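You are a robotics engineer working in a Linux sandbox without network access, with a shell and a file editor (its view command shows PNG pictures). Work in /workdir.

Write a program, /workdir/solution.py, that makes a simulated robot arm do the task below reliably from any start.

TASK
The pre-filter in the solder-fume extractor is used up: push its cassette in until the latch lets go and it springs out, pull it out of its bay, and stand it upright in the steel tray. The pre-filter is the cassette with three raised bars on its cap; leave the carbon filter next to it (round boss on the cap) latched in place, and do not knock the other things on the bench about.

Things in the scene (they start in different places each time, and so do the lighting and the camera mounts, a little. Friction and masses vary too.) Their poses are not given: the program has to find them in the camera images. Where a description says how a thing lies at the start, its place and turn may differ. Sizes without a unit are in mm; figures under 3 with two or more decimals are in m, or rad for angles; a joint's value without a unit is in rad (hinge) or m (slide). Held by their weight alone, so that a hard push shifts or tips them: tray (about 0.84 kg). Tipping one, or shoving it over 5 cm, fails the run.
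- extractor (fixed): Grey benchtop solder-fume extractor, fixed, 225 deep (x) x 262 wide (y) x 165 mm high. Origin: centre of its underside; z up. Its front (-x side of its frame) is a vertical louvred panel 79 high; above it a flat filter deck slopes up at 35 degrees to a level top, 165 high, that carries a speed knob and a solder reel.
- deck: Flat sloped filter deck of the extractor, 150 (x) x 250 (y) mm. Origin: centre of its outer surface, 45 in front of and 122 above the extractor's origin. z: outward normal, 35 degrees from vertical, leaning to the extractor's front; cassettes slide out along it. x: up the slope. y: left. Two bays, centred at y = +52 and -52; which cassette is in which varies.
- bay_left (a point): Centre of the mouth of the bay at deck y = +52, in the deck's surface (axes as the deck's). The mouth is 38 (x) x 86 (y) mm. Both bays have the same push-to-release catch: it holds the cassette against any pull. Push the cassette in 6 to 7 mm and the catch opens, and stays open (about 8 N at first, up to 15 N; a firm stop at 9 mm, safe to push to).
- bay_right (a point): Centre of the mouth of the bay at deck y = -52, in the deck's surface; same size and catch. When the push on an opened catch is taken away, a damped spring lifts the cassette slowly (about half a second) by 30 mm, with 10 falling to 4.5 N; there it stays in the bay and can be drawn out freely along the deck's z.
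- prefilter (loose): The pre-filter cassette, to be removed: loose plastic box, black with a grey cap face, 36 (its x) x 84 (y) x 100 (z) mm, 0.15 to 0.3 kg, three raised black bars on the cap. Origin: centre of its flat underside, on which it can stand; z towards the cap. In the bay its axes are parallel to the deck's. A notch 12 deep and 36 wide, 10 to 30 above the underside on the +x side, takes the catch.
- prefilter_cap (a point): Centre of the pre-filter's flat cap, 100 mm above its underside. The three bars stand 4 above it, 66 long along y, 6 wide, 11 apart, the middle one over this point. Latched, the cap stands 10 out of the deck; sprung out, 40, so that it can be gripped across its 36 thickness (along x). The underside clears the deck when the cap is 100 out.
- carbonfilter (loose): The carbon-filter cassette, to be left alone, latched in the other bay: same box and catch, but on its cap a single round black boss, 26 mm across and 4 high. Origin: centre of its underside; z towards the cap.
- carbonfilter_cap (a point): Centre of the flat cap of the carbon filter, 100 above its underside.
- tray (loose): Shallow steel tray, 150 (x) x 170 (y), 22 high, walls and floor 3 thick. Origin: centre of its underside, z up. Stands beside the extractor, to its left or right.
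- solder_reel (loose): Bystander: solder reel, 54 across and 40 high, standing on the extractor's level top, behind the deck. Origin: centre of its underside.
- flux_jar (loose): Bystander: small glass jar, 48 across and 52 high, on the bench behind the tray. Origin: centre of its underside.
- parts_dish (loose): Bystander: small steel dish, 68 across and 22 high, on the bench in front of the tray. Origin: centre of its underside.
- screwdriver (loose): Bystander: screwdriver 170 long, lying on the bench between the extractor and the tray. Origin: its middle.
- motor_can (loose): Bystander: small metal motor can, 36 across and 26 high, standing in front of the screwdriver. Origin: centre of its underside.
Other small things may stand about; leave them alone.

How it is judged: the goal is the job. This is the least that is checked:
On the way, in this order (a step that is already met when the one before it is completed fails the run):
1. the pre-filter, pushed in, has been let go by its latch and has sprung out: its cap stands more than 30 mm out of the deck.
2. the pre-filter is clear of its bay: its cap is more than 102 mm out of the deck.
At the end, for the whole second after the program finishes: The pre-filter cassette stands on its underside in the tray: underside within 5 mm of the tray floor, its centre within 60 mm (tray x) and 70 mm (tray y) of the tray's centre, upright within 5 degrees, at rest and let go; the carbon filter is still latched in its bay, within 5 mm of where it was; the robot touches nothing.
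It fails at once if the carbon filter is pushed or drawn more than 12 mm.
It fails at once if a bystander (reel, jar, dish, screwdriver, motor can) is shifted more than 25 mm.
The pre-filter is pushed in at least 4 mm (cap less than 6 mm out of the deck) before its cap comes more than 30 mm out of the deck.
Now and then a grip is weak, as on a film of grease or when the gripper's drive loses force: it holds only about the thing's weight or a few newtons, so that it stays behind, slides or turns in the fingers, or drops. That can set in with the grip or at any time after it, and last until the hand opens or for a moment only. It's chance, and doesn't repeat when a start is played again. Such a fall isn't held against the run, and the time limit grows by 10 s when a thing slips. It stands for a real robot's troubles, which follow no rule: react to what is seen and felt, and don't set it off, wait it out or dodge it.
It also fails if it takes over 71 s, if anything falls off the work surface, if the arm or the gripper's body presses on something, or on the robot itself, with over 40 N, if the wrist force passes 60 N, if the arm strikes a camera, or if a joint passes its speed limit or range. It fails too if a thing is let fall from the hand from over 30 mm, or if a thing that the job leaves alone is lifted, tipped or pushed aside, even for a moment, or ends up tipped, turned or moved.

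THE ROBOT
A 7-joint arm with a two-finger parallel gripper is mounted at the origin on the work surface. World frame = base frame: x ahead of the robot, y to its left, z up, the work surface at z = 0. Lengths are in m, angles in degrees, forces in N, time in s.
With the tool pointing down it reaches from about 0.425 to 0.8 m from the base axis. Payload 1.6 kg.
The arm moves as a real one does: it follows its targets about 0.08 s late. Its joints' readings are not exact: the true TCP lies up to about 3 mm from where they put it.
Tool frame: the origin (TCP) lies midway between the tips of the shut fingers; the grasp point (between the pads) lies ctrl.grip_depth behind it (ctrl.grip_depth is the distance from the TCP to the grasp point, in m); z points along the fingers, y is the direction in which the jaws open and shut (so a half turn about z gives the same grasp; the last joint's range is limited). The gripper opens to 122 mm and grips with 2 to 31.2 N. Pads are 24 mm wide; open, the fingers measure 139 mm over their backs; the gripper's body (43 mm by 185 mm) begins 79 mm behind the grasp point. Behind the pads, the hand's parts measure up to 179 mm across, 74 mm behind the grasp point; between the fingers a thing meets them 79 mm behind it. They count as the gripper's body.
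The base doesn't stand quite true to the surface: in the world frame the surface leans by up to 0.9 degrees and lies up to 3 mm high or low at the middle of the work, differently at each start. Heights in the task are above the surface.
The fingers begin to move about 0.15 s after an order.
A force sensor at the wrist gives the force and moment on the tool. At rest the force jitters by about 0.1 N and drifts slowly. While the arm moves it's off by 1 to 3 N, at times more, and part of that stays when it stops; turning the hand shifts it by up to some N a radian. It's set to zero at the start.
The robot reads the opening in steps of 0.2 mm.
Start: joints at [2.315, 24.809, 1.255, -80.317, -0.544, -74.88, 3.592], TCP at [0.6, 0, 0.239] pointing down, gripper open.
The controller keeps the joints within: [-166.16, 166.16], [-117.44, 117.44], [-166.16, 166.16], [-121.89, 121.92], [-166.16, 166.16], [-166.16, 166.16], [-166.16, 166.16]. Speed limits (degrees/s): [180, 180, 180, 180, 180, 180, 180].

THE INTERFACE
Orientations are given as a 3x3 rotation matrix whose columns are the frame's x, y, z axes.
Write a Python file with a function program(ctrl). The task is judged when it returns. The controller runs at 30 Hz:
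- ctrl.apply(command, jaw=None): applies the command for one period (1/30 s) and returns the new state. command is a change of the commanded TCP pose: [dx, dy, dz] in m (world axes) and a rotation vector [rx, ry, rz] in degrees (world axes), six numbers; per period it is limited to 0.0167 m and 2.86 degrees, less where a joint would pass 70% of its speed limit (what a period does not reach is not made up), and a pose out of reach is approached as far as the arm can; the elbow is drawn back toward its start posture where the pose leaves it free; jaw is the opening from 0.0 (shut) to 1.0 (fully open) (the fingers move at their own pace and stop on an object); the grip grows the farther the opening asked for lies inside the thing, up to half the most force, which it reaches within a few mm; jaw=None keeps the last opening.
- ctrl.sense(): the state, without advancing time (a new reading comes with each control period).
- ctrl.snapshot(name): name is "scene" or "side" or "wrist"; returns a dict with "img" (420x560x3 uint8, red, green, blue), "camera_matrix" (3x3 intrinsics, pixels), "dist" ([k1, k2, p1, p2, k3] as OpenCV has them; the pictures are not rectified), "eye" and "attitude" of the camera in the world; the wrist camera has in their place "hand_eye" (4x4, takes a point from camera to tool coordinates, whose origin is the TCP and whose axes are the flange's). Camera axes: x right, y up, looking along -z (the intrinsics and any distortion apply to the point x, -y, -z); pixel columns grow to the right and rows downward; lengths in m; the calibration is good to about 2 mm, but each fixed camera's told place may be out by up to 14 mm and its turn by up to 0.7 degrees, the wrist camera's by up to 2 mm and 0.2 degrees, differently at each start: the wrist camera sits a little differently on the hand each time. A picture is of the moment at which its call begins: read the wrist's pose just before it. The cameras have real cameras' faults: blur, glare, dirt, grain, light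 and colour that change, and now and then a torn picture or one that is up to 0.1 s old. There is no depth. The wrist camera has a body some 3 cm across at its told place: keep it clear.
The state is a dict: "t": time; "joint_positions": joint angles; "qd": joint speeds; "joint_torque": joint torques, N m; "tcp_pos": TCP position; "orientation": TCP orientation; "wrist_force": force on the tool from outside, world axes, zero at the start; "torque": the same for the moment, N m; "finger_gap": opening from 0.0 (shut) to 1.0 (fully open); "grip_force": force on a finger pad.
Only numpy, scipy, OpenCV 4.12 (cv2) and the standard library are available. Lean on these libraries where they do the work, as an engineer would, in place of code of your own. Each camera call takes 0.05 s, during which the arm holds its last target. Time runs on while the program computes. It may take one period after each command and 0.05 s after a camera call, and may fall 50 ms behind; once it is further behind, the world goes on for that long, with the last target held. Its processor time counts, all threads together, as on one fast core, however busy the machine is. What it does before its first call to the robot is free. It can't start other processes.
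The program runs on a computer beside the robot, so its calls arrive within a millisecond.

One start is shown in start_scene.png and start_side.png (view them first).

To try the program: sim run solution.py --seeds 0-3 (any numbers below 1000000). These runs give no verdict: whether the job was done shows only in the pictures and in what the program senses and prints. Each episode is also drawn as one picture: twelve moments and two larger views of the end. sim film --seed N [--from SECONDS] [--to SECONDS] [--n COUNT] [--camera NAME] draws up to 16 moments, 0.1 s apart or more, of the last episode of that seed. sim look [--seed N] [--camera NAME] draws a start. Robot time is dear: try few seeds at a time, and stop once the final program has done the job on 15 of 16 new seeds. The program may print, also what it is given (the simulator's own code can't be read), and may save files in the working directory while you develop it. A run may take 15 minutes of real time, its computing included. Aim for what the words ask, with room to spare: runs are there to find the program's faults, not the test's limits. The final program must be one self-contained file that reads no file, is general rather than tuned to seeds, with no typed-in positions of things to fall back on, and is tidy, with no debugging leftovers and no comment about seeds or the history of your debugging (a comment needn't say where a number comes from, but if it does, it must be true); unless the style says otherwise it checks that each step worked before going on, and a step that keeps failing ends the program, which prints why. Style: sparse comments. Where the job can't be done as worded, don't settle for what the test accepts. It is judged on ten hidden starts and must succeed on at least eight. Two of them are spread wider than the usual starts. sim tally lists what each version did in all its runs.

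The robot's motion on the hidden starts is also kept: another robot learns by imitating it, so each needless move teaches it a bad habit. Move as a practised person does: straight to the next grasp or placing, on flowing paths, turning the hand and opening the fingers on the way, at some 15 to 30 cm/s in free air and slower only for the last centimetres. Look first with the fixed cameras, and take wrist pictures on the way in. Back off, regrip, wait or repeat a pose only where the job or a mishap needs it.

View /workdir/start_scene.png

View /workdir/start_side.png

```bash
cd /workdir; ls -la; sim --help; sim run --help; sim look --help; sim film --help; nproc; python3 -V
```

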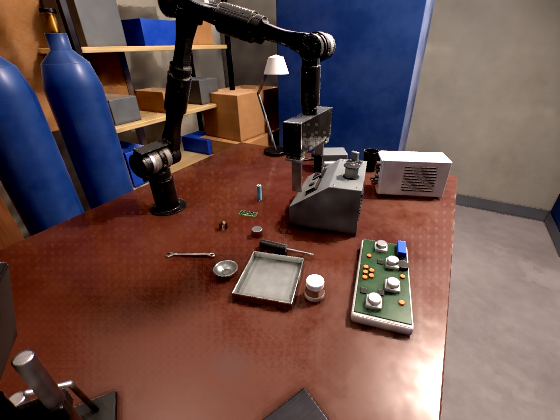

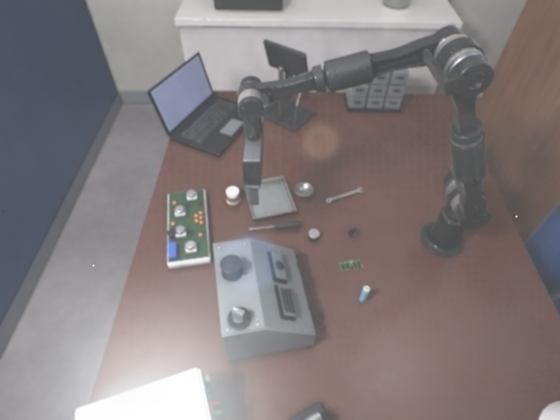

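```text
total 520
drwxr-xr-x  3 agent agent   4096 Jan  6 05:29 .
drwxr-xr-x 23 root  root    4096 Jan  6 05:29 ..
drwxr-xr-x  2 agent agent   4096 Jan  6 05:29 pics
-rw-r--r--  1 agent agent 299437 Jan  1  1970 start_scene.png
-rw-r--r--  1 agent agent 213733 Jan  1  1970 start_side.png
usage: sim [-h] {run,look,film,tally} ...

positional arguments:
  {run,look,film,tally}

options:
  -h, --help            show this help message and exit
usage: sim run [-h] [--seeds SEEDS] [--film] program

positional arguments:
  program

options:
  -h, --help     show this help message and exit
  --seeds SEEDS
  --film
usage: sim look [-h] [--seed SEED] [--camera CAMERA]

options:
  -h, --help       show this help message and exit
  --seed SEED
  --camera CAMERA
usage: sim film [-h] [--seed SEED] [--from START] [--to STOP] [--n N]
                [--camera CAMERA]

options:
  -h, --help       show this help message and exit
  --seed SEED
  --from START
  --to STOP
  --n N
  --camera CAMERA
4
Python 3.13.15
```

```bash
cd /workdir; for s in 0 1 2; do sim look --seed $s; done; sim look --seed 0 --camera wrist; ls -la pics; python3 -c "import matplotlib, PIL; print('ok')"; pip list 2>/dev/null
```

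```text
picture: /workdir/pics/look_1.png
picture: /workdir/pics/look_2.png
picture: /workdir/pics/look_3.png
picture: /workdir/pics/look_4.png
total 1516
drwxr-xr-x 2 agent agent   4096 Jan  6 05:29 .
drwxr-xr-x 3 agent agent   4096 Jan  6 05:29 ..
-rw-r--r-- 1 agent agent 545041 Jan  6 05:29 look_1.png
-rw-r--r-- 1 agent agent 318841 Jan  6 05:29 look_2.png
-rw-r--r-- 1 agent agent 273113 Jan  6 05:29 look_3.png
-rw-r--r-- 1 agent agent 400866 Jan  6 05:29 look_4.png
Traceback (most recent call last):
  File "<string>", line 1, in <module>
    import matplotlib, PIL; print('ok')
    ^^^^^^^^^^^^^^^^^^^^^^
ModuleNotFoundError: No module named 'matplotlib'
```

View /workdir/pics/look_1.png

View /workdir/pics/look_2.png

View /workdir/pics/look_3.png

View /workdir/pics/look_4.png

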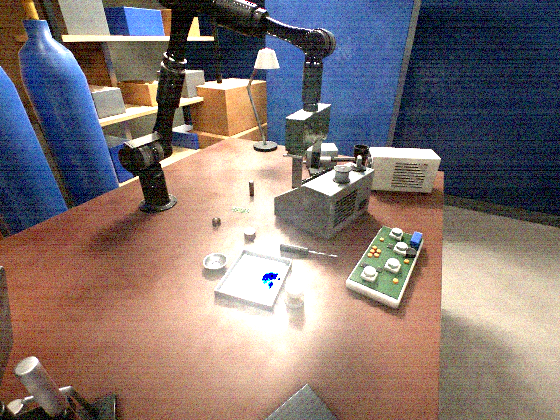

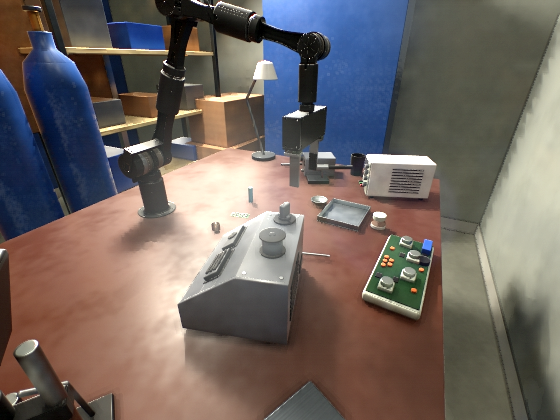

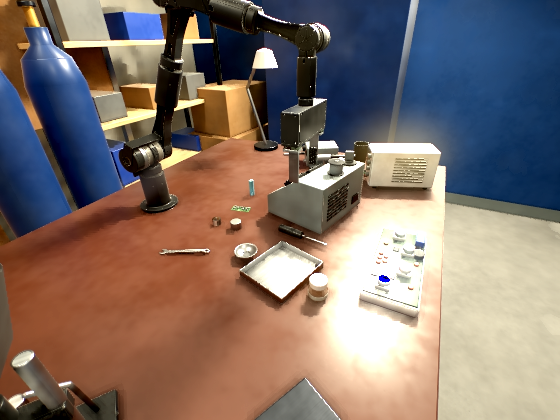

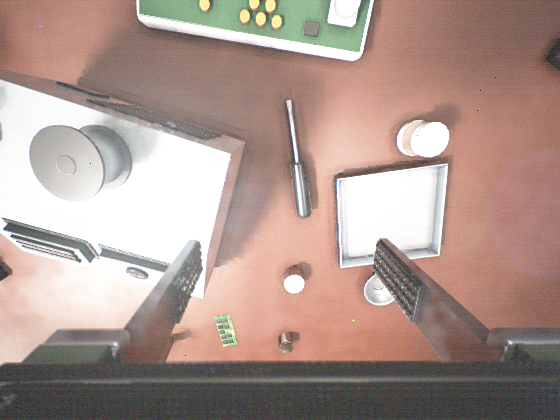

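```bash
mkdir -p /workdir/dev /workdir/data; cd /workdir; cat > dev/grab.py <<'E'
import numpy as np, pickle, os, time
def program(ctrl):
    out={'state':ctrl.sense(),'grip_depth':ctrl.grip_depth}
    for n in ('scene','side','wrist'):
        out[n]=ctrl.snapshot(n)
    k=len([f for f in os.listdir('/workdir/data') if f.startswith('start')])
    fn='/workdir/data/start_%d_%d.pkl'%(time.time()*1000,os.getpid())
    pickle.dump(out,open(fn,'wb'))
    print(fn)
    np.set_printoptions(precision=4,suppress=True)
    if k<2:
        print(out['state'],ctrl.grip_depth, [a for a in dir(ctrl) if not a.startswith('_')])
        for n in ('scene','side','wrist'):
            print(n,{a:b for a,b in out[n].items() if a!='img'})
E
time sim run dev/grab.py --seeds 0-1; ls data pics
```

```text
seed 0: ran (1.45 s)
  peaks (forces smoothed over 0.04 s; joint_speed as a share of its limit): {'wrist_N': 0.13, 'joint_speed': 0.0}
  printed:
    /workdir/data/start_1799213396779_1129.pkl
    {'t': 0.0, 'joint_positions': array([  2.5451,  24.8193,   1.4827, -80.7541,  -0.2201, -74.7216,
             3.6328]), 'qd': array([-0.3853, -0.2022, -0.4361, -0.0182, -0.5906,  0.321 , -0.4454]), 'joint_torque': array([ -0.3428, -25.8664,  -0.9806,   7.8   ,  -0.3756,  -0.2788,
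             0.0082]), 'tcp_pos': array([0.5977, 0.0061, 0.2351]), 'orientation': array([[ 1.    ,  0.0055, -0.0055],
           [ 0.0056, -1.    ,  0.0068],
           [-0.0055, -0.0068, -1.    ]]), 'wrist_force': array([0., 0., 0.]), 'torque': array([-0.0016, -0.001 , -0.0024]), 'grip_force': 0.0, 'finger_gap': 1.0005659448818898} 0.0115 ['MotionError', 'apply', 'grip_depth', 'sense', 'snapshot']
    scene {'camera_matrix': array([[286.9611,   0.    , 279.5   ],
           [  0.    , 286.9611, 209.5   ],
           [  0.    ,   0.    ,   1.    ]]), 'dist': array([-0.0058,  0.0002,  0.    ,  0.    ,  0.    ]), 'eye': array([ 0.8466, -0.6653,  0.5511]), 'attitude': array([[ 0.8972, -0.2213,  0.3821],
           [ 0.4416,  0.4438, -0.7798],
           [ 0.0029,  0.8684,  0.4959]])}
    side {'camera_matrix': array([[384.58,   0.  , 279.5 ],
           [  0.  , 384.58, 209.5 ],
           [  0.  ,   0.  ,   1.  ]]), 'dist': array([-0.05,  0.06,  0.  ,  0.  ,  0.  ]), 'eye': array([0.5316, 0.7406, 0.9785]), 'attitude': array([[-0.9996,  0.0267,  0.0041],
           [-0.0176, -0.7592,  0.6506],
           [ 0.0205,  0.6503,  0.7594]])}
    wrist {'camera_matrix': array([[235.48 ,   0.   , 266.97 ],
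           [  0.   , 251.895, 203.69 ],
           [  0.   ,   0.   ,   1.   ]]), 'dist': array([0., 0., 0., 0., 0.]), 'hand_eye': array([[-0.0015,  0.9533,  0.3021,  0.0818],
           [ 1.    ,  0.0012,  0.0012, -0.0137],
           [ 0.0007,  0.3021, -0.9533, -0.1502],
           [ 0.    ,  0.    ,  0.    ,  1.    ]])}
seed 1: ran (1.45 s)
  peaks (forces smoothed over 0.04 s; joint_speed as a share of its limit): {'wrist_N': 0.05, 'joint_speed': 0.0}
  printed:
    /workdir/data/start_1799213396850_1130.pkl
    {'t': 0.0, 'joint_positions': array([  2.269 ,  24.8196,   1.4837, -80.7569,  -0.2212, -74.9315,
             3.7867]), 'qd': array([-0.261 , -0.1378,  0.1668,  0.1774,  0.017 ,  0.1623,  0.2532]), 'joint_torque': array([ -0.1921, -25.5793,  -0.9117,   7.8698,  -0.3819,  -0.1716,
             0.0039]), 'tcp_pos': array([0.5966, 0.0032, 0.2351]), 'orientation': array([[ 1.    , -0.0019, -0.0092],
           [-0.0019, -1.    ,  0.0066],
           [-0.0092, -0.0066, -0.9999]]), 'wrist_force': array([0., 0., 0.]), 'torque': array([ 0.0023, -0.0053,  0.0016]), 'grip_force': 0.0, 'finger_gap': 1.0005659448818898} 0.0115 ['MotionError', 'apply', 'grip_depth', 'sense', 'snapshot']
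    scene {'camera_matrix': array([[286.9611,   0.    , 279.5   ],
           [  0.    , 286.9611, 209.5   ],
           [  0.    ,   0.    ,   1.    ]]), 'dist': array([-0.0058,  0.0002,  0.    ,  0.    ,  0.    ]), 'eye': array([ 0.859 , -0.6794,  0.5043]), 'attitude': array([[ 0.8992, -0.1989,  0.3898],
           [ 0.4376,  0.4114, -0.7995],
           [-0.0014,  0.8895,  0.457 ]])}
    side {'camera_matrix': array([[384.58,   0.  , 279.5 ],
           [  0.  , 384.58, 209.5 ],
           [  0.  ,   0.  ,   1.  ]]), 'dist': array([-0.05,  0.06,  0.  ,  0.  ,  0.  ]), 'eye': array([0.5434, 0.763 , 0.9841]), 'attitude': array([[-0.9997, -0.0161,  0.016 ],
           [ 0.0227, -0.7544,  0.6561],
           [ 0.0015,  0.6563,  0.7545]])}
    wrist {'camera_matrix': array([[235.48 ,   0.   , 266.97 ],
           [  0.   , 251.895, 203.69 ],
           [  0.   ,   0.   ,   1.   ]]), 'dist': array([0., 0., 0., 0., 0.]), 'hand_eye': array([[-0.0015,  0.9533,  0.3021,  0.0818],
           [ 1.    ,  0.0012,  0.0012, -0.0137],
           [ 0.0007,  0.3021, -0.9533, -0.1502],
           [ 0.    ,  0.    ,  0.    ,  1.    ]])}
2 run
data:
start_1799213396779_1129.pkl
start_1799213396850_1130.pkl

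pics:
look_1.png
look_2.png
look_3.png
look_4.png

real	0m2.391s
user	0m0.027s
sys	0m0.000s
```

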